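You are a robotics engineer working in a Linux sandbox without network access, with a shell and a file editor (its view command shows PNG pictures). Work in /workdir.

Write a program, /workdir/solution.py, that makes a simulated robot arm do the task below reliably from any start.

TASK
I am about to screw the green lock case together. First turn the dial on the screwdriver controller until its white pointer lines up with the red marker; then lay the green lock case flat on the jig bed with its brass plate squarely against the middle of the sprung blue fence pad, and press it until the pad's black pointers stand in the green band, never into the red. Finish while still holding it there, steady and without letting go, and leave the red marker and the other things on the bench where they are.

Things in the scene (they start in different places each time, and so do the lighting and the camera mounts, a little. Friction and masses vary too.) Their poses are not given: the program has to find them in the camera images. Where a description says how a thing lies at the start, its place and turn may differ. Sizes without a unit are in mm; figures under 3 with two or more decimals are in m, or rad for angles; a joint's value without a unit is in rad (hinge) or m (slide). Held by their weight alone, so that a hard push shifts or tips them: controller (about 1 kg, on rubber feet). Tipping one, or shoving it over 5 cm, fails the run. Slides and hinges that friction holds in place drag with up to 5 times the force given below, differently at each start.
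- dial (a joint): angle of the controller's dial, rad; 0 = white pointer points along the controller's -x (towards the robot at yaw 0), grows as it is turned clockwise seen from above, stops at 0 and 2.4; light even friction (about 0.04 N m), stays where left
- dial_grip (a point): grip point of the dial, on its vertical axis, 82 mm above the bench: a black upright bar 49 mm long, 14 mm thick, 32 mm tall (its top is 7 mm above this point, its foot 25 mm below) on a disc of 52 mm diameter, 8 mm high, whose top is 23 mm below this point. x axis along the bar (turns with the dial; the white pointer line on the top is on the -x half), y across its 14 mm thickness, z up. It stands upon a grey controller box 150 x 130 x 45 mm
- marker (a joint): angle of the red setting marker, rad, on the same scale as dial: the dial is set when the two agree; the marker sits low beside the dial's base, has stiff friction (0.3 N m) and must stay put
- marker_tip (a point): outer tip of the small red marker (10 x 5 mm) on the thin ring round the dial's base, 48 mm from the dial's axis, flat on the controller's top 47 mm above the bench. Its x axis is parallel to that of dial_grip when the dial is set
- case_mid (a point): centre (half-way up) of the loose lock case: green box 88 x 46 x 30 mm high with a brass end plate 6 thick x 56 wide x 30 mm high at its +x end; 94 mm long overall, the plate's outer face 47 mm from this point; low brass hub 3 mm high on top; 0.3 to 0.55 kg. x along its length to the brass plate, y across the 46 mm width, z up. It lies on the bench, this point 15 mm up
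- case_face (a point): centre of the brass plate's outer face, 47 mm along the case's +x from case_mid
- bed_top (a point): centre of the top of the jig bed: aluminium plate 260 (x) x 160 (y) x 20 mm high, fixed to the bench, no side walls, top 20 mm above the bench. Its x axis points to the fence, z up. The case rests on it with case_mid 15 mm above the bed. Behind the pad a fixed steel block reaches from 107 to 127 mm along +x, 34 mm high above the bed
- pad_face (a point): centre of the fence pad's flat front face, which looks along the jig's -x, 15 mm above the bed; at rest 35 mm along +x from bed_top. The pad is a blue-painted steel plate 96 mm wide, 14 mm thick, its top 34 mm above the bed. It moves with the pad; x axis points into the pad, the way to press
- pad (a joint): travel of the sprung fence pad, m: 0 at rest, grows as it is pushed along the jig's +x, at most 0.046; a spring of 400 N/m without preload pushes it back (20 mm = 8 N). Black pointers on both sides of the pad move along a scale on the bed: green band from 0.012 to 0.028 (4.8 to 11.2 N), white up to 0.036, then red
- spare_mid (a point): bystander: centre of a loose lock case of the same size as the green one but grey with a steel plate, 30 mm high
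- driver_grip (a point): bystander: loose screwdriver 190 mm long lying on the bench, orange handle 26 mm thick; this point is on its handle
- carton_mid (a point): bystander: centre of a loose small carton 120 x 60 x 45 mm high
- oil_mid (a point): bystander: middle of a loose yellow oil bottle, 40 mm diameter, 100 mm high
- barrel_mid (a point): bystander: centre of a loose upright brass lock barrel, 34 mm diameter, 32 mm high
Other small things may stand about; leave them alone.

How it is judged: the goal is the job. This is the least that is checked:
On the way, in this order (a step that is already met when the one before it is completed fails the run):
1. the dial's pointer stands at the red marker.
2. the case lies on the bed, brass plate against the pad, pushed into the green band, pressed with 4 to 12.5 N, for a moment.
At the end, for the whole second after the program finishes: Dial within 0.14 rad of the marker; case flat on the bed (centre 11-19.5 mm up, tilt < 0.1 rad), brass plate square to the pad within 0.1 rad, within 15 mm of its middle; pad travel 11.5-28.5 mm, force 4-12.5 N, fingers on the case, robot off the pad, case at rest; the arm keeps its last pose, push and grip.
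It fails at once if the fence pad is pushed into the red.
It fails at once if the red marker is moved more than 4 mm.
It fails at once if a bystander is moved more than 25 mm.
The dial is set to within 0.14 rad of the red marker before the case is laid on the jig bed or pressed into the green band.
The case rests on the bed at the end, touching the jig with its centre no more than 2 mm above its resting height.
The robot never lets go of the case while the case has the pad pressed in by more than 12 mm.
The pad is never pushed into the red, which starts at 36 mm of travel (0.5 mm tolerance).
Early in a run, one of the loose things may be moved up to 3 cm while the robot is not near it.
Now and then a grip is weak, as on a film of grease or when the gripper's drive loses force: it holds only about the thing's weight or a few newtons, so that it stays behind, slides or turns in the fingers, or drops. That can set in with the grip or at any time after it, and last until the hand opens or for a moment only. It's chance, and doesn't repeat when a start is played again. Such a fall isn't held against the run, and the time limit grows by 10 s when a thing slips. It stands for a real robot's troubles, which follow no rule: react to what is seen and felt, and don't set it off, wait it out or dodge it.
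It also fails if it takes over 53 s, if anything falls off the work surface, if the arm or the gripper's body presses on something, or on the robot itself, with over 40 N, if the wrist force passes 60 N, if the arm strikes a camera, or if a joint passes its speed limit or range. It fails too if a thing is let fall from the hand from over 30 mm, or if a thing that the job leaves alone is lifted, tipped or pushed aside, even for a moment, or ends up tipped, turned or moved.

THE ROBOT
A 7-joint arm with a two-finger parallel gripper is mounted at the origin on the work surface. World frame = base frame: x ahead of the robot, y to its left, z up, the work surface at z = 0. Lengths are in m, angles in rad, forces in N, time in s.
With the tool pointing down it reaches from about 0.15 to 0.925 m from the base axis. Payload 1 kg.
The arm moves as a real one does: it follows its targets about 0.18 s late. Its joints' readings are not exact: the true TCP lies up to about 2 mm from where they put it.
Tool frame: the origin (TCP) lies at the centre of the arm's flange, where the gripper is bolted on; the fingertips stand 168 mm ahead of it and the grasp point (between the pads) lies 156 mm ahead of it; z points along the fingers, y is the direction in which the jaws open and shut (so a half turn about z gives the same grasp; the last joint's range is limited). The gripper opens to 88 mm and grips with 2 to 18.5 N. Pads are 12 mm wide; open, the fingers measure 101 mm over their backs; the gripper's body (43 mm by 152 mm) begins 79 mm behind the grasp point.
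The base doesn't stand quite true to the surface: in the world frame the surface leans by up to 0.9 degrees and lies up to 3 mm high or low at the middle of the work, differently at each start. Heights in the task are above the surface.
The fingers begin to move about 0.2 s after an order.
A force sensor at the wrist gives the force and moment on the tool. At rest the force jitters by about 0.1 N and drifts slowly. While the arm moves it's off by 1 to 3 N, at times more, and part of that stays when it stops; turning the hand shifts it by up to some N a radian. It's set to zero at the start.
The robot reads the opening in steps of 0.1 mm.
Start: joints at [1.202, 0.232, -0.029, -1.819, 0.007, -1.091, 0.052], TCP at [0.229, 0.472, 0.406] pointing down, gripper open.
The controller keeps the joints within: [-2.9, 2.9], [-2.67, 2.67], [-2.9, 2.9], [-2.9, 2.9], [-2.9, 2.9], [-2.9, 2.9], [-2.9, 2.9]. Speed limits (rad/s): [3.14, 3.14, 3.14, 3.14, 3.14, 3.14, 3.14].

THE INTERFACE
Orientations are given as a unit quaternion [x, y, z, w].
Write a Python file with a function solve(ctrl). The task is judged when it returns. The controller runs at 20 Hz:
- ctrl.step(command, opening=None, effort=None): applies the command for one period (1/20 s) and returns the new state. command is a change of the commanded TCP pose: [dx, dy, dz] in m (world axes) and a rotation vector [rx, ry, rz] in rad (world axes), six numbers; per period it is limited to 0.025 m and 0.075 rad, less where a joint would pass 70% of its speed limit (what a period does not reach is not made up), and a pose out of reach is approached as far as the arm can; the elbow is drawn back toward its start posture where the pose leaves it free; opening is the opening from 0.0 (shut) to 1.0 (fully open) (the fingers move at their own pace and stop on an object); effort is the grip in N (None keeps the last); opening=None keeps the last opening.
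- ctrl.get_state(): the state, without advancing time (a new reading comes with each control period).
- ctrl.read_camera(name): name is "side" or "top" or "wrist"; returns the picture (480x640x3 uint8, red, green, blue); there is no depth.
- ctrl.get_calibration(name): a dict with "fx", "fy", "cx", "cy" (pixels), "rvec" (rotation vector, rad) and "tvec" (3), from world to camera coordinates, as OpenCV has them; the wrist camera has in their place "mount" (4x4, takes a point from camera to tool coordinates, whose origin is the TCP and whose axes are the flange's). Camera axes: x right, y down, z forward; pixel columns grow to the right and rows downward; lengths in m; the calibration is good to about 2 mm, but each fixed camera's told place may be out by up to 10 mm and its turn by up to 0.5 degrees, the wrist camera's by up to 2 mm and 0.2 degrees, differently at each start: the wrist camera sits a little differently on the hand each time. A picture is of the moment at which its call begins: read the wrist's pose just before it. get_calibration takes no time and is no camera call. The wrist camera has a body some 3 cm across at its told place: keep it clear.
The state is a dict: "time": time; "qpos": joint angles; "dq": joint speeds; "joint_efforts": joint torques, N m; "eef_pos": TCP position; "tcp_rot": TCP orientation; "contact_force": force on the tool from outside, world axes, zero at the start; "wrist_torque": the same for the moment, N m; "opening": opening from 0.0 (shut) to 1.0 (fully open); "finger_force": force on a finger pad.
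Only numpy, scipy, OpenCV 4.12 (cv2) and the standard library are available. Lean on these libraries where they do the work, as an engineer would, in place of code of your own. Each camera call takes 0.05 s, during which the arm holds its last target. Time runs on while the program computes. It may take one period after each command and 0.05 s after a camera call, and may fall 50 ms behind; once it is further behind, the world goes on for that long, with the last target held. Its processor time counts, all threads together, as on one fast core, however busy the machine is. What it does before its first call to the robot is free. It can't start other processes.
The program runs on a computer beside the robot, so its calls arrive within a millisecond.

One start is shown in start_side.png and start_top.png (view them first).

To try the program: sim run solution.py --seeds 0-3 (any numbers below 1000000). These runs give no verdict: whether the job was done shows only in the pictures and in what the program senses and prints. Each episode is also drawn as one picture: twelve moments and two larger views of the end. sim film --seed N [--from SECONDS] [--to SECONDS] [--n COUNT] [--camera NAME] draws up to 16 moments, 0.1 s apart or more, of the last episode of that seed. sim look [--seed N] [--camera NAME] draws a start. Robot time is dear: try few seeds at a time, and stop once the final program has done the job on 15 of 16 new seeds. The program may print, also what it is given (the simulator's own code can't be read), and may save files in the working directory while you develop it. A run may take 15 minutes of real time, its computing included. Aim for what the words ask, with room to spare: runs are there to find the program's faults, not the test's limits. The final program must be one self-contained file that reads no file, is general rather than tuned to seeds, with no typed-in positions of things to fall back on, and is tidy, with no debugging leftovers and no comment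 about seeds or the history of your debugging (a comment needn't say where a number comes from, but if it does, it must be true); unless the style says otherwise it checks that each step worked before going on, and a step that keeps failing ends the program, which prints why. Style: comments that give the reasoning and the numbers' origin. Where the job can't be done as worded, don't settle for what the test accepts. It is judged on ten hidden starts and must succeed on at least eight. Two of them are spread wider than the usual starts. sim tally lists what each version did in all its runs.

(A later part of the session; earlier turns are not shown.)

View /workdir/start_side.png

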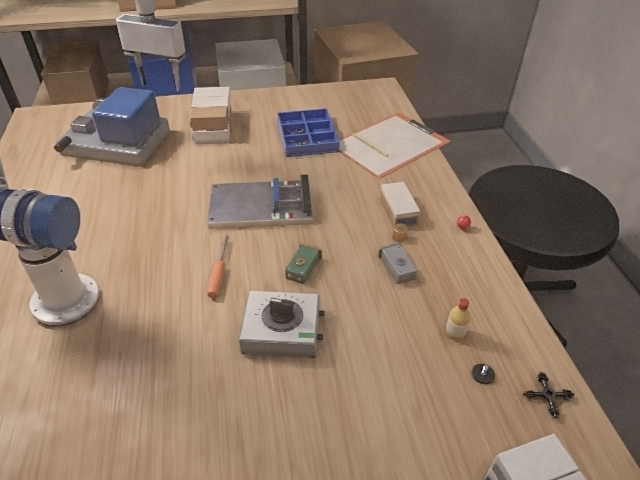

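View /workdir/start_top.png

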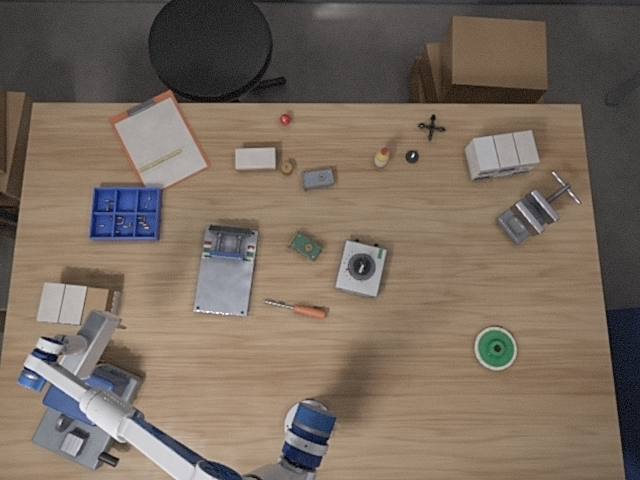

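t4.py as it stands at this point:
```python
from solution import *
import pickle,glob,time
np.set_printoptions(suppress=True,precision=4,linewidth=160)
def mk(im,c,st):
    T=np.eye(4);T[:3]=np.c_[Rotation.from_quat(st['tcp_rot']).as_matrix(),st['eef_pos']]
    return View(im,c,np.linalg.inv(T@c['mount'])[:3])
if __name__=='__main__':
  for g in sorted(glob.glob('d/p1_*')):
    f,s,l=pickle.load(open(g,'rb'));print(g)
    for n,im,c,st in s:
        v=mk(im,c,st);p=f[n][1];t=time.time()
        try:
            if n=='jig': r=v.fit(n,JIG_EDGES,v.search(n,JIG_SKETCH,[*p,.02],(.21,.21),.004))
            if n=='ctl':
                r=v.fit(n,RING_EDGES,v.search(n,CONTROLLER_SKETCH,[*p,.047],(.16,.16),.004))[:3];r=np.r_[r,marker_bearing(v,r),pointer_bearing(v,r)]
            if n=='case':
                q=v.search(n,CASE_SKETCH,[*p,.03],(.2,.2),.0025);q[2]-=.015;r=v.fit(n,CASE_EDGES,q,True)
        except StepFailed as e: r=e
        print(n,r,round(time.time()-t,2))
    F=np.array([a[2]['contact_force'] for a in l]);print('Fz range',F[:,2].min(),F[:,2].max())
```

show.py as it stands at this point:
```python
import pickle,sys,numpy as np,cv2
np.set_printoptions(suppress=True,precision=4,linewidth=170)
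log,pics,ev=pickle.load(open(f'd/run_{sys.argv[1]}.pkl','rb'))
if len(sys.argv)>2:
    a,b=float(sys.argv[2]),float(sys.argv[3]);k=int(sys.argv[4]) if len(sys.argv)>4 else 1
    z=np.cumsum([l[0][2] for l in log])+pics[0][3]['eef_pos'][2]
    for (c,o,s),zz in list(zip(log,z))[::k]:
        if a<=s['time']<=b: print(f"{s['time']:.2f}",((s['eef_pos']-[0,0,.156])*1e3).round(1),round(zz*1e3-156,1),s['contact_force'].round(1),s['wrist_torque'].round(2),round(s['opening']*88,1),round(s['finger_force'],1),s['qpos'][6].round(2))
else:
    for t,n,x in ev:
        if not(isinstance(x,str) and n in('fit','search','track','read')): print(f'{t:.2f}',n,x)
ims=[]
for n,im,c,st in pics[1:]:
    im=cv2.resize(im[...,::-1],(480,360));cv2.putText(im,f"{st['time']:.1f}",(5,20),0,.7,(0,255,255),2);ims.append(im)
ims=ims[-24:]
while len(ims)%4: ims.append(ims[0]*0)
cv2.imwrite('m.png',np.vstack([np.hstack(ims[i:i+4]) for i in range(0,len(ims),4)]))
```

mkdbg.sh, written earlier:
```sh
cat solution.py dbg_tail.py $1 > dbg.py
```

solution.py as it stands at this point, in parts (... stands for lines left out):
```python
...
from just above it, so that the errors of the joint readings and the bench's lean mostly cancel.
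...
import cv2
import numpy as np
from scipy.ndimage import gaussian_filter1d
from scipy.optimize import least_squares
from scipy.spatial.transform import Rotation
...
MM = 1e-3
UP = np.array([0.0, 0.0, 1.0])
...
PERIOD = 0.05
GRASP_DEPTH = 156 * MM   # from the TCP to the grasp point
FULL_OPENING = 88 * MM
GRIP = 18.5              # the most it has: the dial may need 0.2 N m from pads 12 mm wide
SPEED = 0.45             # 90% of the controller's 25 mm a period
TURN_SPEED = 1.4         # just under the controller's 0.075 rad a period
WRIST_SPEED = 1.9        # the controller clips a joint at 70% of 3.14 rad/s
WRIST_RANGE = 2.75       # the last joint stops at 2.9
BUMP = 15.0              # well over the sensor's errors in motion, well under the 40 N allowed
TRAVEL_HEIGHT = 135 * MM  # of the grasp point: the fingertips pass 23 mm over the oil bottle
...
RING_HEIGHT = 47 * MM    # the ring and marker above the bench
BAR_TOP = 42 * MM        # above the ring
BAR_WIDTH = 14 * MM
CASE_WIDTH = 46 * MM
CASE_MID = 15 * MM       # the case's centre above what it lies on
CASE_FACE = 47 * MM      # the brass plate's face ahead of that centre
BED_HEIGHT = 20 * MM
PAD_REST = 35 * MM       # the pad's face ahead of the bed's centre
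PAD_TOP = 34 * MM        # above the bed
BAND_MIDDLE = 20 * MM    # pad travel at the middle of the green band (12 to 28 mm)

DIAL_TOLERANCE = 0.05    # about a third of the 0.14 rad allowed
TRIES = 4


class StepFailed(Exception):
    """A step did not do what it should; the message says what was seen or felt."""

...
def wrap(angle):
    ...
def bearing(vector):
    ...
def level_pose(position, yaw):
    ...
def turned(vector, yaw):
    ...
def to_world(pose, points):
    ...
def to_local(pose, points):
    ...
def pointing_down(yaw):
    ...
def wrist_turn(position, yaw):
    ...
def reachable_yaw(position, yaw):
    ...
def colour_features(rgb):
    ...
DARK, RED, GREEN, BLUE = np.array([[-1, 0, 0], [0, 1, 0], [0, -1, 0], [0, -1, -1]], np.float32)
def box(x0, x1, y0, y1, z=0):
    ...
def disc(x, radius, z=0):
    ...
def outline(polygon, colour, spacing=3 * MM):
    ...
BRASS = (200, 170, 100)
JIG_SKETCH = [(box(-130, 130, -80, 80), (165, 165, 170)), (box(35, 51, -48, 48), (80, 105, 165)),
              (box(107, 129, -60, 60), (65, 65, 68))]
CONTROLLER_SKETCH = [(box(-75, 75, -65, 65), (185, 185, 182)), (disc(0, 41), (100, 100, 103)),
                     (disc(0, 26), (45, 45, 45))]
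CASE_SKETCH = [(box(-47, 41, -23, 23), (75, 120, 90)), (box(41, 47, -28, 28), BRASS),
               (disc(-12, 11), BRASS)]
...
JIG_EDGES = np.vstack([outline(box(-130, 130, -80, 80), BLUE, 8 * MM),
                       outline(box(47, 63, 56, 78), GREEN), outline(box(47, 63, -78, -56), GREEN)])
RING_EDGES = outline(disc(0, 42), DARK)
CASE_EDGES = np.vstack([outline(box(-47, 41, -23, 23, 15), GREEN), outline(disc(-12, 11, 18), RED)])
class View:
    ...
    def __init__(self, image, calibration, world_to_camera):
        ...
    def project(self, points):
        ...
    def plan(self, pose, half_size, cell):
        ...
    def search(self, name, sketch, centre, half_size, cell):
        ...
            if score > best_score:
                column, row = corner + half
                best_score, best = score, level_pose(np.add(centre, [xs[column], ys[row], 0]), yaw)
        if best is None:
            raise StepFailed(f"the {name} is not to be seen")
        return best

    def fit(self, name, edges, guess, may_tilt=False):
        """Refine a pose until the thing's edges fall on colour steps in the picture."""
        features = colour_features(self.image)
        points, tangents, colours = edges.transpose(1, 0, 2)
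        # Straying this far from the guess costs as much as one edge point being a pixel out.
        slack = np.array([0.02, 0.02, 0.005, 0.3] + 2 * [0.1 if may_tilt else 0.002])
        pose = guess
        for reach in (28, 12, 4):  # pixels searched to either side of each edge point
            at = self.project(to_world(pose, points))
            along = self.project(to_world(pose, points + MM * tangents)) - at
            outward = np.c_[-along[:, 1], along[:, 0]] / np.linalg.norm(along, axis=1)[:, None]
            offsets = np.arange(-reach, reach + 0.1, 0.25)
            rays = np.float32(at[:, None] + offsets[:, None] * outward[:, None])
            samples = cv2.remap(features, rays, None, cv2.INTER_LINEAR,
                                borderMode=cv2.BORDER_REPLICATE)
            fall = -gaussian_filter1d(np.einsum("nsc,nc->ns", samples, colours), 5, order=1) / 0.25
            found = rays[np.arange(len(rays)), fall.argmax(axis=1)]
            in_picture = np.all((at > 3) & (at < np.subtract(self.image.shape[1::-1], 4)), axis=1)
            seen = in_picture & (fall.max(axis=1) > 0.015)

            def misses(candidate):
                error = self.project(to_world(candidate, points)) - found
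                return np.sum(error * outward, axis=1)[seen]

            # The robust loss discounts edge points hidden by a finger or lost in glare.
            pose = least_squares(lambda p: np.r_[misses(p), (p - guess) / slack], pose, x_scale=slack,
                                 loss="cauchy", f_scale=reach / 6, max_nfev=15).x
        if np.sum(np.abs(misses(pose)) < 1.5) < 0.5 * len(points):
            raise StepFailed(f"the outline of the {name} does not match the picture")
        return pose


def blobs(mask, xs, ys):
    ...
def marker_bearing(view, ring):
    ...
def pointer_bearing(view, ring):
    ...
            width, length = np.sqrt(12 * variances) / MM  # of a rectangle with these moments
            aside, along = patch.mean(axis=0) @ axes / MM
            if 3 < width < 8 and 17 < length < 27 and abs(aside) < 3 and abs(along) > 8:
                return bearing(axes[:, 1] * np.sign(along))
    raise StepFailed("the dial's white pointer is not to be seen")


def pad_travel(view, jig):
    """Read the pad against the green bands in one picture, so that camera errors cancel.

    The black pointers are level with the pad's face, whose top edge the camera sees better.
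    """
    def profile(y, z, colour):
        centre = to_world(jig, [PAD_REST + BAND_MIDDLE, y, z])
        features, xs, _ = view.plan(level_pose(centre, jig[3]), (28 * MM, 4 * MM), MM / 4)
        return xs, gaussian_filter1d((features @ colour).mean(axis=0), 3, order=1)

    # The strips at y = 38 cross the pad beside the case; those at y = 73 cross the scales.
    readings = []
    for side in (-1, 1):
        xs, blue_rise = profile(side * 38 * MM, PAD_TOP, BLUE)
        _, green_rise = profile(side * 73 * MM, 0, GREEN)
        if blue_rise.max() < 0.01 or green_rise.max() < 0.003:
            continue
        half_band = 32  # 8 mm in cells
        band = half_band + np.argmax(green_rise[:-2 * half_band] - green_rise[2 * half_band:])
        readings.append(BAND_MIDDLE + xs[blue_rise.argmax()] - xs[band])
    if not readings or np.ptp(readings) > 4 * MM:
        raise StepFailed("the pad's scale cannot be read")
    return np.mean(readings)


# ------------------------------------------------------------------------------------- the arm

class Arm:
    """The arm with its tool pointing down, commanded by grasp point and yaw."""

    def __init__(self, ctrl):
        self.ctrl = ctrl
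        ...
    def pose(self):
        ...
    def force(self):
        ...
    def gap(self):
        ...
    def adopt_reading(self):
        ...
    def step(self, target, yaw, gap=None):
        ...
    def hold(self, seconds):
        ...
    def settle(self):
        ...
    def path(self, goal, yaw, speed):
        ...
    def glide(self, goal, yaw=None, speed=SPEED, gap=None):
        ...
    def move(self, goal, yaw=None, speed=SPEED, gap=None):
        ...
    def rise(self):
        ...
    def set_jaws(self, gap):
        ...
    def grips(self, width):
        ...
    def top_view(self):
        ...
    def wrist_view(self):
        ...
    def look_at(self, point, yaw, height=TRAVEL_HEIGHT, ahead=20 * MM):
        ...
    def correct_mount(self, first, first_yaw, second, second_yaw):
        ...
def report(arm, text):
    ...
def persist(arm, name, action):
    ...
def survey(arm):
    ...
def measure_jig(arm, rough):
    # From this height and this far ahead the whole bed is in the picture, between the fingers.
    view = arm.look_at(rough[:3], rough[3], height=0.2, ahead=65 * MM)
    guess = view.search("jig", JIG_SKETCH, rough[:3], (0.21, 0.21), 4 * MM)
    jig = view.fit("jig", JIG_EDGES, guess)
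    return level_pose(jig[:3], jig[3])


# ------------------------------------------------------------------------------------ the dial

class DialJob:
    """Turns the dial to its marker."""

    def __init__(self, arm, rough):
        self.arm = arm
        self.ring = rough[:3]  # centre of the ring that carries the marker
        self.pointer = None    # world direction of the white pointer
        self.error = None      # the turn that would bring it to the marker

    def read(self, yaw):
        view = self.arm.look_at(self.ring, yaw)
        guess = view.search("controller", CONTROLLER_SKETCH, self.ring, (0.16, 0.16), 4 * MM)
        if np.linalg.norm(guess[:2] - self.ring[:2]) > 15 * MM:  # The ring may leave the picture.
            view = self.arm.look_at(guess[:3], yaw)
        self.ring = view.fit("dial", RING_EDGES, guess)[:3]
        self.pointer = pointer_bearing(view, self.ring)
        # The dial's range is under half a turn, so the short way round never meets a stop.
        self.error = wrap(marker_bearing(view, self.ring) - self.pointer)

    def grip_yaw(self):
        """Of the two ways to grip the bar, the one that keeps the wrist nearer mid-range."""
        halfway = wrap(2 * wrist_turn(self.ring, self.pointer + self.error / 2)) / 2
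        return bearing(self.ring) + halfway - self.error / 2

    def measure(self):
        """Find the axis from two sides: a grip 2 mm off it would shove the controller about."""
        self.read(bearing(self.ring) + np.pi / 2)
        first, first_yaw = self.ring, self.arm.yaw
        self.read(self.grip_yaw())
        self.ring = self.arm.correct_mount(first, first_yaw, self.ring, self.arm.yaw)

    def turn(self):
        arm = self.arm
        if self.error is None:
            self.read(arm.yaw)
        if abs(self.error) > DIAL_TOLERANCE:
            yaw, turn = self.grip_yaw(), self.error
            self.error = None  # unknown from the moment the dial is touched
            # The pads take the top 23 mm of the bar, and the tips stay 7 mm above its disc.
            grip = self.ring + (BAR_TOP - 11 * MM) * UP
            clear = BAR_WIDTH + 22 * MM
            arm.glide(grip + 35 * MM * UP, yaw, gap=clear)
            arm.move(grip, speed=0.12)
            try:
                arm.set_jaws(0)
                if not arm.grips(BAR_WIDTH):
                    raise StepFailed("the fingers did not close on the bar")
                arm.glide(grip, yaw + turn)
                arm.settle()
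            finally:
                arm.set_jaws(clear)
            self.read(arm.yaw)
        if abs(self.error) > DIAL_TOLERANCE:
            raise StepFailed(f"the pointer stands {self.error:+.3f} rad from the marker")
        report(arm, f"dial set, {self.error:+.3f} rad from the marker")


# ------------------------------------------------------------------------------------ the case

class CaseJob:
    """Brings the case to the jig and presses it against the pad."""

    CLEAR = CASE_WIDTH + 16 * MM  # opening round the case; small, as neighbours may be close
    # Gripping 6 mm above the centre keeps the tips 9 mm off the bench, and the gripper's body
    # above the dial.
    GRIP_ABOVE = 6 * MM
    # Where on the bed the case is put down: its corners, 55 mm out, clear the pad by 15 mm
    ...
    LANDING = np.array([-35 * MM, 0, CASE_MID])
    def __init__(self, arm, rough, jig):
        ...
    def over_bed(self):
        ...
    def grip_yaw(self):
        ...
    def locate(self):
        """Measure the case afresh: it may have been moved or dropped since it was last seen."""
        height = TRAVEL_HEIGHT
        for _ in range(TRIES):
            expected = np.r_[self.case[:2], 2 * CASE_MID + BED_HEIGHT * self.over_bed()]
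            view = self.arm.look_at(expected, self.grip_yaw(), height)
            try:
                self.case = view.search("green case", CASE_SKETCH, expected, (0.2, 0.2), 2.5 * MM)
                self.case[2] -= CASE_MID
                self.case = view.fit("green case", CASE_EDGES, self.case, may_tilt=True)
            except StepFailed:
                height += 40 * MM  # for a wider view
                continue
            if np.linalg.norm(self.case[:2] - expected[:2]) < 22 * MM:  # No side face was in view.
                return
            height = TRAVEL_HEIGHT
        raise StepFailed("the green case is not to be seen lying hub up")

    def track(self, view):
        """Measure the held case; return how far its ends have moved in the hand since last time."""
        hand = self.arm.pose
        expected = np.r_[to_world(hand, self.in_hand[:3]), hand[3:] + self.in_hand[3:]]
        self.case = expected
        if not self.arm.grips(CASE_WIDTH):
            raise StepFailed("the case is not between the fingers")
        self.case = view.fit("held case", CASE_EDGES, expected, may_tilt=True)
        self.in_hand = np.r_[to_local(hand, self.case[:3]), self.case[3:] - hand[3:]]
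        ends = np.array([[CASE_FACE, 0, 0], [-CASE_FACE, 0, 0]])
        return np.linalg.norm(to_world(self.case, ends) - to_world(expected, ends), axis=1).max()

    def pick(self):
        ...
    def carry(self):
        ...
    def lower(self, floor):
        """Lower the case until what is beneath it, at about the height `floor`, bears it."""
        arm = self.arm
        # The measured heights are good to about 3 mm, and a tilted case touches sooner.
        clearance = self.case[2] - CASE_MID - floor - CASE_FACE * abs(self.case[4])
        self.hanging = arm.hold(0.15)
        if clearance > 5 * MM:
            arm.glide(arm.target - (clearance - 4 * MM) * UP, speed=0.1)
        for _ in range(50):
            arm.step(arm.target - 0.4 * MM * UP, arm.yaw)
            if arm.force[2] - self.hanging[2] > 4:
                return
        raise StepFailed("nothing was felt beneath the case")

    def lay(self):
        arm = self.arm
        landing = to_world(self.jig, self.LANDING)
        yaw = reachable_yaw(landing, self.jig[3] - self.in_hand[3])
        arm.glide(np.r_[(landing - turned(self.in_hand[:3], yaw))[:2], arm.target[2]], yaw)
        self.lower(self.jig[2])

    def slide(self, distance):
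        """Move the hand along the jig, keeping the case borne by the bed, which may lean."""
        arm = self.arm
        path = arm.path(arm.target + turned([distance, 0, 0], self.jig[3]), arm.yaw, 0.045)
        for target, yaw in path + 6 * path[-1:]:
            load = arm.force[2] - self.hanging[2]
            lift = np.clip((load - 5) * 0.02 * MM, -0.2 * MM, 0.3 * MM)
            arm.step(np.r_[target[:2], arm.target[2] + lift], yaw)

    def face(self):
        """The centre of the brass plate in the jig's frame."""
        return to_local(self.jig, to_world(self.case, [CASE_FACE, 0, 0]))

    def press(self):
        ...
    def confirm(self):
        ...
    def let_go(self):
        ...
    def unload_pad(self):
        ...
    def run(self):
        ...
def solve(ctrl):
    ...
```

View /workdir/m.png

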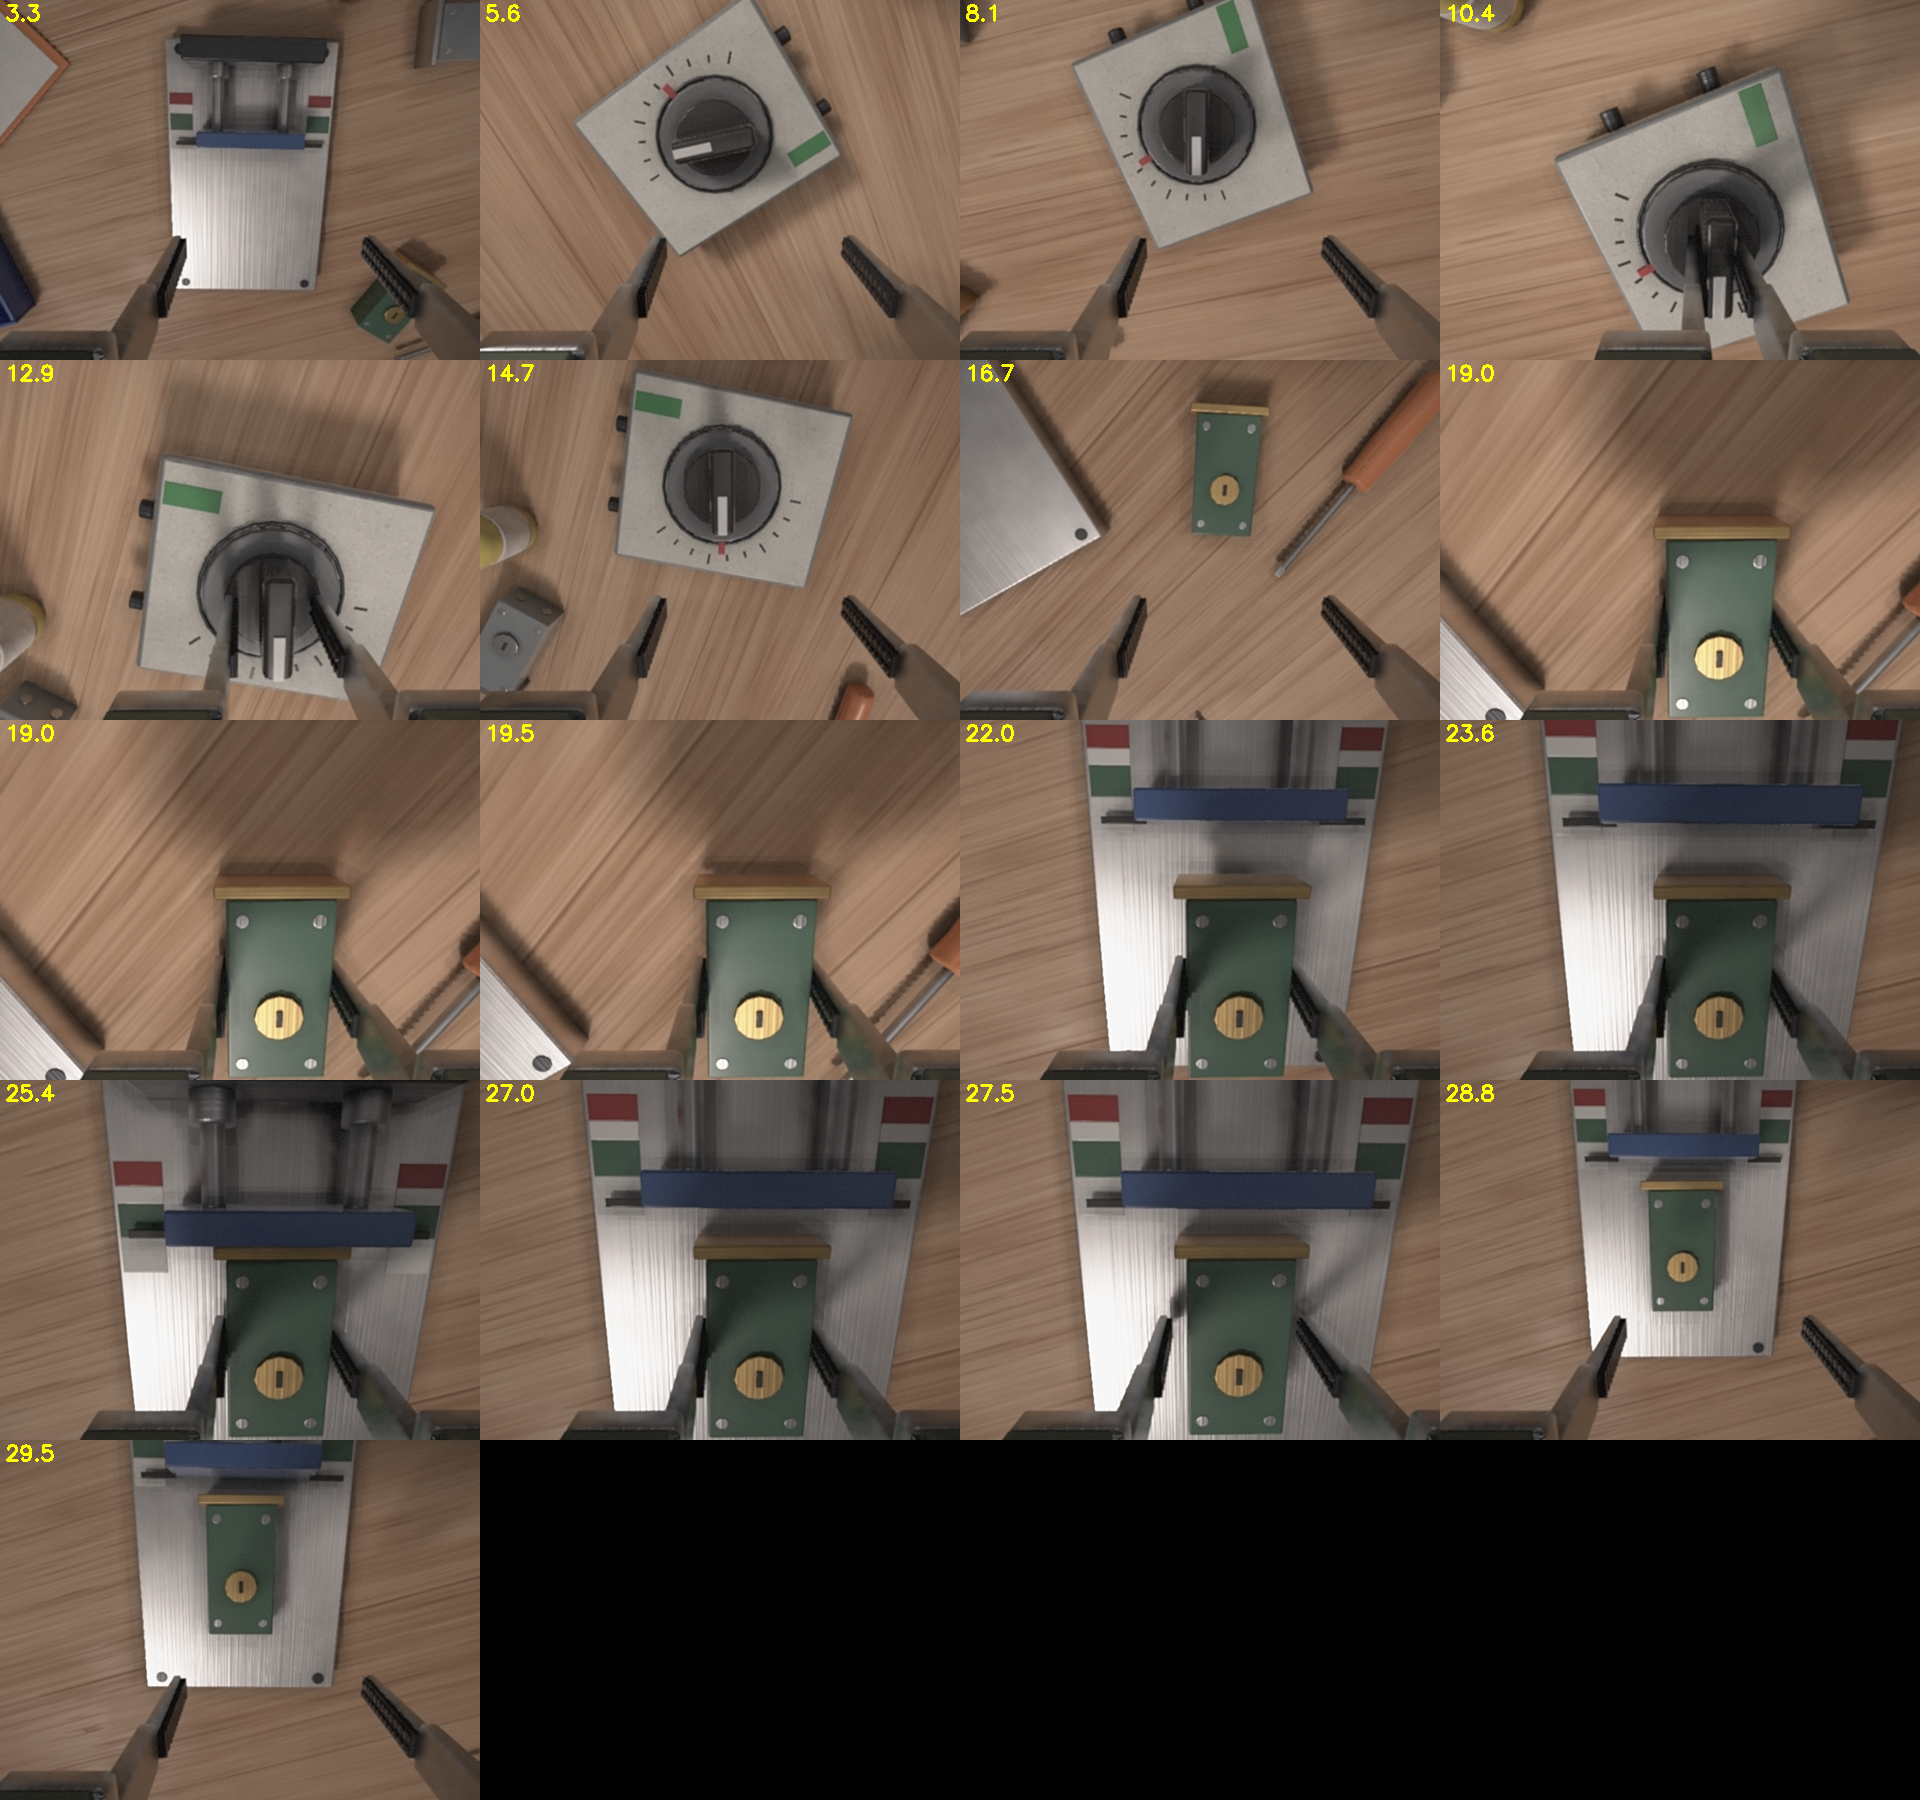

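```bash
cd /workdir; python3 - <<'E'
s=open('solution.py').read()
def rep(a,b):
    global s
    assert s.count(a)==1,(s.count(a),a); s=s.replace(a,b)
def between(a,b,new):
    global s
    i=s.index(a);j=s.index(b,i);s=s[:i]+new+s[j:]
between('def pad_travel','# ------------------------------------------------------------------------------------- the arm','''def pad_travel(view, jig):
    """Read the pad against the scales in one picture, so that camera errors cancel.

    The black pointers are level with the pad's face, whose top edge the camera sees better.
    The reference is where the red begins, as the pointers never cover that line.
    """
    def edge(x, y, z, half_length, colour):
        centre = level_pose(to_world(jig, [x, y, z]), jig[3])
        features, xs, _ = view.plan(centre, (half_length, 4 * MM), MM / 4)
        rise = gaussian_filter1d((features @ colour).mean(axis=0), 3, order=1)
        return x + xs[rise.argmax()] if rise.max() > 0.008 else np.nan

    # The strips at y = 38 cross the pad beside the case; those at y = 72 cross the scales.
    readings = [edge(PAD_REST + 15 * MM, side * 38 * MM, PAD_TOP, 25 * MM, BLUE) + RED_BEGINS
                - edge(PAD_REST + RED_BEGINS, side * 72 * MM, 0, 6 * MM, RED) for side in (-1, 1)]
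    readings = [reading for reading in readings if np.isfinite(reading)]
    if not readings or np.ptp(readings) > 4 * MM:
        raise StepFailed("the pad's scale cannot be read")
    return np.mean(readings)


''')
rep("DIAL_TOLERANCE =","RED_BEGINS = 36 * MM     # pad travel\n\nDIAL_TOLERANCE =");rep("mm)\n\nRED_BEGINS","mm)\nRED_BEGINS")
rep("guess, may_tilt=False):","guess, pitch_slack=1e-4, roll_slack=1e-4):")
rep("[0.02, 0.02, 0.005, 0.3] + 2 * [0.1 if may_tilt else 0.002])","[0.02, 0.02, 0.005, 0.3, pitch_slack, roll_slack])")
rep("self.case, may_tilt=True)","self.case, 0.1, 0.1)")
rep('''        self.case = view.fit("held case", CASE_EDGES, expected, may_tilt=True)''','''        # Between parallel jaws the case can pitch but not roll.
        self.case = view.fit("held case", CASE_EDGES, np.r_[expected[:5], 0], pitch_slack=0.1)''')
between('        for _ in range(50):','        raise StepFailed("nothing was felt','''        for _ in range(50):
            arm.step(arm.target - 0.5 * MM * UP, arm.yaw)
            if arm.force[2] - self.hanging[2] > 3:
                arm.step(np.r_[arm.target[:2], arm.pose[2] - self.BEAR_DOWN], arm.yaw)
                return
''')
between('    def slide(','    def face(','''    def slide(self, distance):
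        """Move the hand along the jig, following the bed, which may lean."""
        arm = self.arm
        goal = arm.target + turned([distance, 0, 0], self.jig[3])
        arm.glide(np.r_[goal[:2], arm.pose[2] - self.BEAR_DOWN], speed=0.05)
        arm.settle()

''')
rep("    # Where on the bed","    BEAR_DOWN = 1 * MM\n    # Where on the bed")
open('solution.py','w').write(s)
E
cat > t5.py <<'E'
from t4 import *
log,pics,ev=pickle.load(open('d/run_27122.pkl','rb'))
jig=np.array([0.6279,0.1728,0.024,-0.2849,0,0])
for n,im,c,st in pics:
    if 21<st['time']<29: print(st['time'],pad_travel(mk(im,c,st),jig))
for n,im,c,st in pics:
    if 5<st['time']<15: print(st['time'],mk(im,c,st).fit('r',RING_EDGES,np.array([.572,-.266,.045,0,0,0])))
E
python3 t5.py
cat > extra.py <<'E'
_TMAX=36
_cf=CaseJob.confirm
def _cf2(self):
    _cf(self)
    for i in range(4): self.arm.hold(.5); _cf(self)
CaseJob.confirm=_cf2
E
sh mkdbg.sh extra.py; sim run dbg.py --seeds 1 | head -18; python3 show.py 1373;python3 show.py 1373 24 36 3
```

```text
21.9833 0.0001250000000000001
23.5833 -0.0002500000000000002
25.4333 0.014625000000000013
26.9833 0.00037500000000000033
27.5333 0.0002500000000000002
28.7833 0.0002500000000000002
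5.5917 [ 0.5709 -0.2676  0.0447  0.0115  0.     -0.    ]
8.05 [ 0.5715 -0.2647  0.0448  0.0128  0.     -0.    ]
10.3667 [ 0.5709 -0.2653  0.0469  0.0229  0.      0.    ]
12.9167 [ 0.5728 -0.2642  0.0473  0.0139  0.      0.    ]
14.6667 [ 0.5736 -0.2644  0.045  -0.0065 -0.      0.    ]
seed 1: ran (37.39 s, 1.09 s of it while the program computed)
  peaks (forces smoothed over 0.04 s; joint_speed as a share of its limit): {'wrist_N': 15.66, 'joint_speed': 0.46}
  printed:
     18.3 s  dial set, -0.016 rad from the marker
     32.2 s  holding the case: pad at 18.4 mm, push 10.3 N, 16.5 N on the bed, -2.3 mm off the middle, skew -0.001 rad, tilt 0.018 rad, creep 0.1 mm
     33.1 s  holding the case: pad at 18.4 mm, push 10.4 N, 16.5 N on the bed, -2.3 mm off the middle, skew -0.000 rad, tilt 0.018 rad, creep 0.1 mm
     34.1 s  holding the case: pad at 18.4 mm, push 10.4 N, 16.5 N on the bed, -2.2 mm off the middle, skew +0.000 rad, tilt 0.018 rad, creep 0.0 mm
     35.0 s  holding the case: pad at 18.4 mm, push 10.4 N, 16.5 N on the bed, -2.3 mm off the middle, skew -0.001 rad, tilt 0.017 rad, creep 0.1 mm
     36.0 s  holding the case: pad at 18.4 mm, push 10.4 N, 16.5 N on the bed, -2.3 mm off the middle, skew -0.000 rad, tilt 0.017 rad, creep 0.1 mm
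    tag 1373
seed 1 drawn, picture: /workdir/pics/film_8_1.png
1 run
0.00 adopt_reading >
0.00 search [ 0.586  -0.24    0.02    0.2618  0.      0.    ]
0.00 search [0.582  0.216  0.047  2.8798 0.     0.    ]
0.00 search [ 0.606   0.02    0.03   -1.5708  0.      0.    ]
4.37 search [ 0.592  -0.258   0.02    0.2618  0.      0.    ]
4.37 fit [ 0.5909 -0.2572  0.0195  0.2756  0.      0.    ]
7.19 search [ 0.59    0.2     0.047  -3.1416  0.      0.    ]
8.29 fit [ 0.5894  0.1976  0.0432 -3.144  -0.     -0.    ]
8.29 read [ 0.5894  0.1976  0.0432  3.0737 -1.3428]
11.39 search [0.5894 0.2056 0.0432 0.     0.     0.    ]
11.39 fit [ 0.5907  0.2034  0.0437  0.0236 -0.     -0.    ]
11.39 read [ 0.5907  0.2034  0.0437  3.0669 -1.3319]
11.39 correct_mount >
11.39 correct_mount [0.0014 0.0032 0.    ]
11.39 turn >
13.29 set_jaws >
16.04 set_jaws >
18.29 search [ 0.5919  0.2001  0.0437 -3.1416  0.      0.    ]
18.29 fit [ 0.5914  0.2001  0.0432 -3.1629  0.     -0.    ]
18.29 read [ 0.5914  0.2001  0.0432  1.7444 -0.0156]
18.29 pick >
20.01 search [ 0.641  -0.0075  0.03   -1.5708  0.      0.    ]
20.01 fit [ 0.6394 -0.0051  0.0113 -1.6613 -0.0211 -0.0161]
21.33 search [ 0.6394 -0.0076  0.03   -1.5708  0.      0.    ]
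21.33 fit [ 0.6389 -0.0049  0.0107 -1.6574 -0.0093 -0.0298]
23.13 set_jaws >
23.53 fit [ 0.6388 -0.0046  0.0121 -1.6615  0.0063 -0.    ]
23.53 track [ 0.0028 -0.0006 -0.0005 -0.0052 -0.0042  0.0063 -0.    ]
24.08 fit [ 0.6367 -0.0046  0.0198 -1.6632  0.0067 -0.    ]
24.08 track [ 0.0001 -0.0006 -0.0005 -0.0053 -0.0057  0.0067 -0.    ]
24.08 carry >
27.63 fit [ 0.557  -0.2671  0.0609  0.281   0.0055 -0.    ]
27.63 track [ 0.0005 -0.0005 -0.0004 -0.0051 -0.0005  0.0055 -0.    ]
27.63 carry 0.0005
27.63 lay >
27.83 lower >
29.08 press >
29.08 fit [ 0.5576 -0.2668  0.0342  0.2782  0.0139  0.    ]
29.08 track [ 0.0008 -0.0004 -0.0003 -0.0047  0.002   0.0139  0.    ]
29.08 slide >
31.28 fit [ 0.5941 -0.2578  0.0337  0.2739  0.0161 -0.    ]
31.28 track [ 0.0002 -0.0004 -0.0004 -0.0046  0.0013  0.0161 -0.    ]
31.28 slide >
31.73 fit [ 0.5981 -0.2574  0.0334  0.2747  0.0177  0.    ]
31.73 track [ 0.0002 -0.0005 -0.0005 -0.0047  0.0028  0.0177  0.    ]
31.73 confirm >
32.18 fit [ 0.5984 -0.2574  0.0334  0.275   0.0176  0.    ]
32.18 track [ 0.0001 -0.0006 -0.0005 -0.0048  0.0039  0.0176  0.    ]
32.73 confirm >
33.13 fit [ 0.5984 -0.2574  0.0334  0.2752  0.0176  0.    ]
33.13 track [ 0.0001 -0.0006 -0.0005 -0.0048  0.004   0.0176  0.    ]
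33.68 confirm >
34.08 fit [ 0.5984 -0.2574  0.0334  0.2756  0.0177  0.    ]
34.08 track [ 0.     -0.0006 -0.0005 -0.0048  0.0044  0.0177  0.    ]
34.63 confirm >
35.03 fit [ 0.5984 -0.2574  0.0334  0.2741  0.0172  0.    ]
35.03 track [ 0.0001 -0.0006 -0.0004 -0.0047  0.003   0.0172  0.    ]
35.58 confirm >
35.98 fit [ 0.5984 -0.2574  0.0334  0.2754  0.0171  0.    ]
35.98 track [ 0.0001 -0.0006 -0.0005 -0.0048  0.0043  0.0171  0.    ]
24.03 [637.4  -5.   24.4] 26.7 [-3.2  3.3 -4.8] [ 0.01  0.04 -0.07] 45.8 18.4 1.69
24.23 [638.4  -5.   26.4] 33.0 [-3.4  3.3 -4.9] [ 0.01 -0.   -0.07] 45.8 18.4 1.69
24.38 [638.2  -5.   34.1] 58.3 [-3.5  3.  -5.9] [ 0.03  0.04 -0.06] 45.8 18.4 1.69
24.53 [639.   -5.1  56.5] 78.9 [-3.   3.4 -5.5] [ 0.01  0.02 -0.07] 45.8 18.4 1.7
24.68 [639.6  -5.1  75.8] 80.5 [-3.   3.6 -4.1] [ 0.03  0.01 -0.06] 45.8 18.4 1.7
24.83 [638.4  -6.9  80.7] 80.5 [-2.7  3.6 -4.9] [ 0.06 -0.05 -0.08] 45.8 18.4 1.68
24.98 [632.1 -14.4  80.9] 80.5 [-2.8  2.8 -5.3] [ 0.05  0.02 -0.07] 45.8 18.4 1.6
25.13 [621.6 -28.1  81.1] 80.5 [-2.3  3.5 -4.6] [ 0.04  0.   -0.07] 45.8 18.4 1.48
25.28 [607.3 -46.8  81.1] 80.5 [-3.4  2.5 -4.5] [ 0.04  0.02 -0.06] 45.8 18.4 1.31
25.43 [590.5 -68.5  81.3] 80.5 [-4.1  1.8 -4. ] [ 0.03  0.02 -0.04] 45.8 18.4 1.1
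25.58 [573.  -91.2  81.4] 80.5 [-3.5  1.4 -4.9] [ 0.01  0.03 -0.05] 45.8 18.4 0.89
25.73 [ 556.3 -112.6   81.4] 80.5 [-3.3  0.1 -5.2] [ 0.    0.03 -0.04] 45.8 18.4 0.68
25.88 [ 542.1 -130.6   81.5] 80.5 [-3.1  1.1 -5.2] [-0.02  0.06 -0.02] 45.8 18.4 0.5
26.03 [ 531.9 -143.6   81.5] 80.5 [-3.1  0.  -4.6] [-0.02  0.06 -0.03] 45.8 18.4 0.36
26.18 [ 526.9 -149.9   81.5] 79.9 [-3.2  0.4 -4.9] [-0.01  0.08 -0.03] 45.8 18.4 0.29
26.33 [ 526.5 -156.8   81.3] 76.8 [-3.   1.5 -4.9] [ 0.11  0.06 -0.03] 45.8 18.4 0.22
26.48 [ 532.3 -178.6   78.9] 72.2 [-3.2  1.3 -5.7] [ 0.05  0.05 -0.03] 45.8 18.4 0.07
26.63 [ 541.5 -210.6   74.8] 68.0 [-2.3 -0.3 -4.7] [-0.    0.02 -0.02] 45.8 18.4 -0.14
26.78 [ 550.  -242.2   70.6] 65.7 [-2.4 -0.7 -4.6] [-0.07  0.   -0.  ] 45.8 18.4 -0.33
26.93 [ 554.6 -261.6   67.9] 65.5 [-2.2 -0.7 -4.2] [-0.12  0.02 -0.  ] 45.8 18.4 -0.45
27.08 [ 556.6 -265.6   67.2] 65.5 [-1.8 -0.4 -4.6] [-0.01  0.02 -0.02] 45.8 18.4 -0.49
27.23 [ 556.6 -266.9   66.6] 65.5 [-1.8 -0.5 -4.8] [-0.    0.02 -0.01] 45.8 18.4 -0.51
27.38 [ 557.  -266.6   66.2] 65.5 [-1.9 -0.1 -4.8] [ 0.01  0.02 -0.  ] 45.8 18.4 -0.52
27.53 [ 557.2 -266.6   66. ] 65.5 [-1.9 -0.3 -4.9] [-0.    0.01 -0.01] 45.8 18.4 -0.53
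27.73 [ 557.3 -266.6   65.9] 65.5 [-1.9 -0.4 -4.9] [ 0.    0.03 -0.01] 45.8 18.4 -0.54
27.88 [ 557.4 -266.5   65.9] 65.5 [-1.8 -0.2 -4.8] [ 0.    0.03 -0.01] 45.8 18.4 -0.54
28.03 [ 557.6 -266.3   65.9] 64.4 [-1.8 -0.2 -4.7] [-0.    0.03  0.01] 45.8 18.4 -0.55
28.18 [ 557.9 -266.3   63.8] 52.0 [-2.1 -0.1 -4.3] [-0.    0.04 -0.01] 45.8 18.4 -0.55
28.33 [ 558.7 -266.8   54.2] 43.4 [-1.2 -0.8 -4.7] [-0.02 -0.01 -0.01] 45.8 18.4 -0.55
28.48 [ 557.9 -266.4   45.4] 41.9 [-1.7 -0.3 -4.8] [-0.    0.02 -0.02] 45.8 18.4 -0.56
28.63 [ 557.7 -266.3   42.7] 40.4 [-1.9 -0.5 -4.9] [-0.    0.03 -0.01] 45.8 18.4 -0.56
28.78 [ 557.4 -266.1   41. ] 38.9 [-1.5 -0.3 -4.5] [ 0.    0.02 -0.01] 45.8 18.4 -0.57
28.93 [ 557.1 -266.    39.2] 37.4 [-1.7 -0.1 -3.5] [ 0.05  0.06 -0.01] 45.8 18.4 -0.57
29.08 [ 557.7 -266.3   38.8] 37.8 [-2.4  0.3  1.1] [ 0.21  0.35 -0.  ] 45.8 18.4 -0.58
29.28 [ 557.9 -266.4   38.9] 37.8 [-2.9  0.5  1.4] [0.2  0.42 0.01] 45.8 18.4 -0.58
29.43 [ 559.  -266.5   38.8] 37.8 [-3.2 -0.2  2.1] [0.11 0.46 0.02] 45.8 18.4 -0.59
29.58 [ 562.3 -265.8   38.8] 37.8 [-2.9 -0.9  2.4] [0.05 0.48 0.03] 45.8 18.4 -0.59
29.73 [ 567.6 -264.2   38.7] 37.8 [-3.4 -0.6  3.2] [0.04 0.48 0.01] 45.8 18.4 -0.58
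29.88 [ 574.1 -262.    38.6] 37.8 [-3.3 -0.8  3.6] [0.05 0.49 0.02] 45.8 18.4 -0.58
30.03 [ 581.1 -259.9   38.5] 37.8 [-3.3 -0.8  3.9] [0.07 0.5  0.03] 45.8 18.4 -0.58
30.18 [ 586.5 -258.6   38.4] 37.8 [-6.7 -0.6  6.4] [0.11 1.01 0.  ] 45.8 18.4 -0.57
30.33 [ 590.9 -257.8   38.3] 37.8 [-8.1 -1.   8. ] [0.14 1.3  0.04] 45.8 18.4 -0.57
30.48 [ 593.9 -257.4   38.3] 37.8 [-9.1 -0.8  8.7] [0.15 1.5  0.1 ] 45.8 18.4 -0.57
30.63 [ 595.1 -257.2   38.3] 37.8 [-9.6 -1.1  9. ] [0.16 1.56 0.16] 45.8 18.4 -0.57
30.78 [ 595.4 -257.1   38.3] 37.8 [-9.9 -0.9  9. ] [0.16 1.58 0.19] 45.8 18.4 -0.57
30.93 [ 595.4 -257.2   38.2] 37.8 [-9.8 -0.9  9. ] [0.17 1.57 0.18] 45.8 18.4 -0.57
31.08 [ 595.4 -257.1   38.3] 37.8 [-9.8 -0.9  8.9] [0.17 1.58 0.17] 45.8 18.4 -0.58
31.23 [ 595.4 -257.2   38.2] 37.8 [-9.9 -1.   8.9] [0.17 1.58 0.18] 45.8 18.4 -0.58
31.43 [ 595.5 -257.1   38.3] 37.5 [-10.1  -1.    9.3] [0.17 1.6  0.18] 45.8 18.4 -0.58
31.58 [ 597.7 -256.8   38.2] 37.3 [-11.3  -1.2  10.7] [0.2  1.82 0.15] 45.8 18.4 -0.58
31.73 [ 599.7 -256.6   38.1] 37.3 [-12.3  -1.1  12. ] [0.23 1.96 0.16] 45.8 18.4 -0.58
31.93 [ 600.1 -256.6   38.2] 37.3 [-12.3  -1.   11.7] [0.25 1.97 0.18] 45.8 18.4 -0.58
32.08 [ 600.2 -256.5   38.1] 37.3 [-12.3  -1.   11.7] [0.23 1.98 0.19] 45.8 18.4 -0.58
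32.28 [ 600.1 -256.5   38.1] 37.3 [-12.3  -0.9  11.7] [0.23 1.97 0.17] 45.8 18.4 -0.58
32.43 [ 600.2 -256.5   38.1] 37.3 [-12.4  -0.9  11.7] [0.22 1.97 0.18] 45.8 18.4 -0.58
32.58 [ 600.1 -256.5   38.1] 37.3 [-12.4  -0.9  11.8] [0.23 1.99 0.18] 45.8 18.4 -0.59
32.73 [ 600.1 -256.5   38.1] 37.3 [-12.4  -1.1  11.7] [0.24 1.97 0.18] 45.8 18.4 -0.59
32.88 [ 600.2 -256.5   38.1] 37.3 [-12.4  -1.   11.7] [0.23 1.98 0.19] 45.8 18.4 -0.59
33.03 [ 600.1 -256.5   38.1] 37.3 [-12.3  -1.   11.7] [0.23 1.97 0.19] 45.8 18.4 -0.59
33.23 [ 600.1 -256.6   38.1] 37.3 [-12.4  -1.   11.7] [0.24 1.97 0.19] 45.8 18.4 -0.59
33.38 [ 600.2 -256.5   38.1] 37.3 [-12.4  -1.   11.8] [0.24 1.98 0.19] 45.8 18.4 -0.59
33.53 [ 600.2 -256.6   38.2] 37.3 [-12.4  -0.9  11.6] [0.23 1.96 0.18] 45.8 18.4 -0.59
33.68 [ 600.1 -256.5   38.1] 37.3 [-12.4  -1.1  11.7] [0.23 1.95 0.18] 45.8 18.4 -0.59
33.83 [ 600.2 -256.6   38.2] 37.3 [-12.4  -1.   11.6] [0.23 1.97 0.19] 45.8 18.4 -0.59
33.98 [ 600.1 -256.5   38.1] 37.3 [-12.4  -0.9  11.7] [0.24 1.96 0.18] 45.8 18.4 -0.59
34.18 [ 600.2 -256.5   38.2] 37.3 [-12.3  -1.   11.7] [0.23 1.96 0.17] 45.8 18.4 -0.6
34.33 [ 600.2 -256.5   38.1] 37.3 [-12.4  -0.9  11.6] [0.23 1.97 0.18] 45.8 18.4 -0.6
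34.48 [ 600.1 -256.6   38.1] 37.3 [-12.4  -1.   11.7] [0.24 1.97 0.19] 45.8 18.4 -0.6
34.63 [ 600.2 -256.5   38.2] 37.3 [-12.5  -0.9  11.8] [0.23 1.98 0.18] 45.8 18.4 -0.6
34.78 [ 600.2 -256.5   38.2] 37.3 [-12.4  -1.   11.7] [0.24 1.97 0.18] 45.8 18.4 -0.6
34.93 [ 600.1 -256.5   38.1] 37.3 [-12.4  -1.1  11.7] [0.24 1.96 0.19] 45.8 18.4 -0.6
35.13 [ 600.1 -256.6   38.1] 37.3 [-12.4  -1.   11.6] [0.25 1.95 0.17] 45.8 18.4 -0.6
35.28 [ 600.2 -256.5   38.1] 37.3 [-12.4  -1.   11.7] [0.24 1.97 0.18] 45.8 18.4 -0.6
35.43 [ 600.2 -256.6   38.2] 37.3 [-12.4  -1.   11.7] [0.24 1.97 0.19] 45.8 18.4 -0.6
35.58 [ 600.1 -256.6   38.2] 37.3 [-12.4  -1.   11.7] [0.24 1.97 0.19] 45.8 18.4 -0.6
35.73 [ 600.2 -256.5   38.2] 37.3 [-12.3  -1.   11.7] [0.24 1.96 0.19] 45.8 18.4 -0.6
35.88 [ 600.1 -256.6   38.2] 37.3 [-12.3  -0.9  11.7] [0.24 1.97 0.18] 45.8 18.4 -0.6
```

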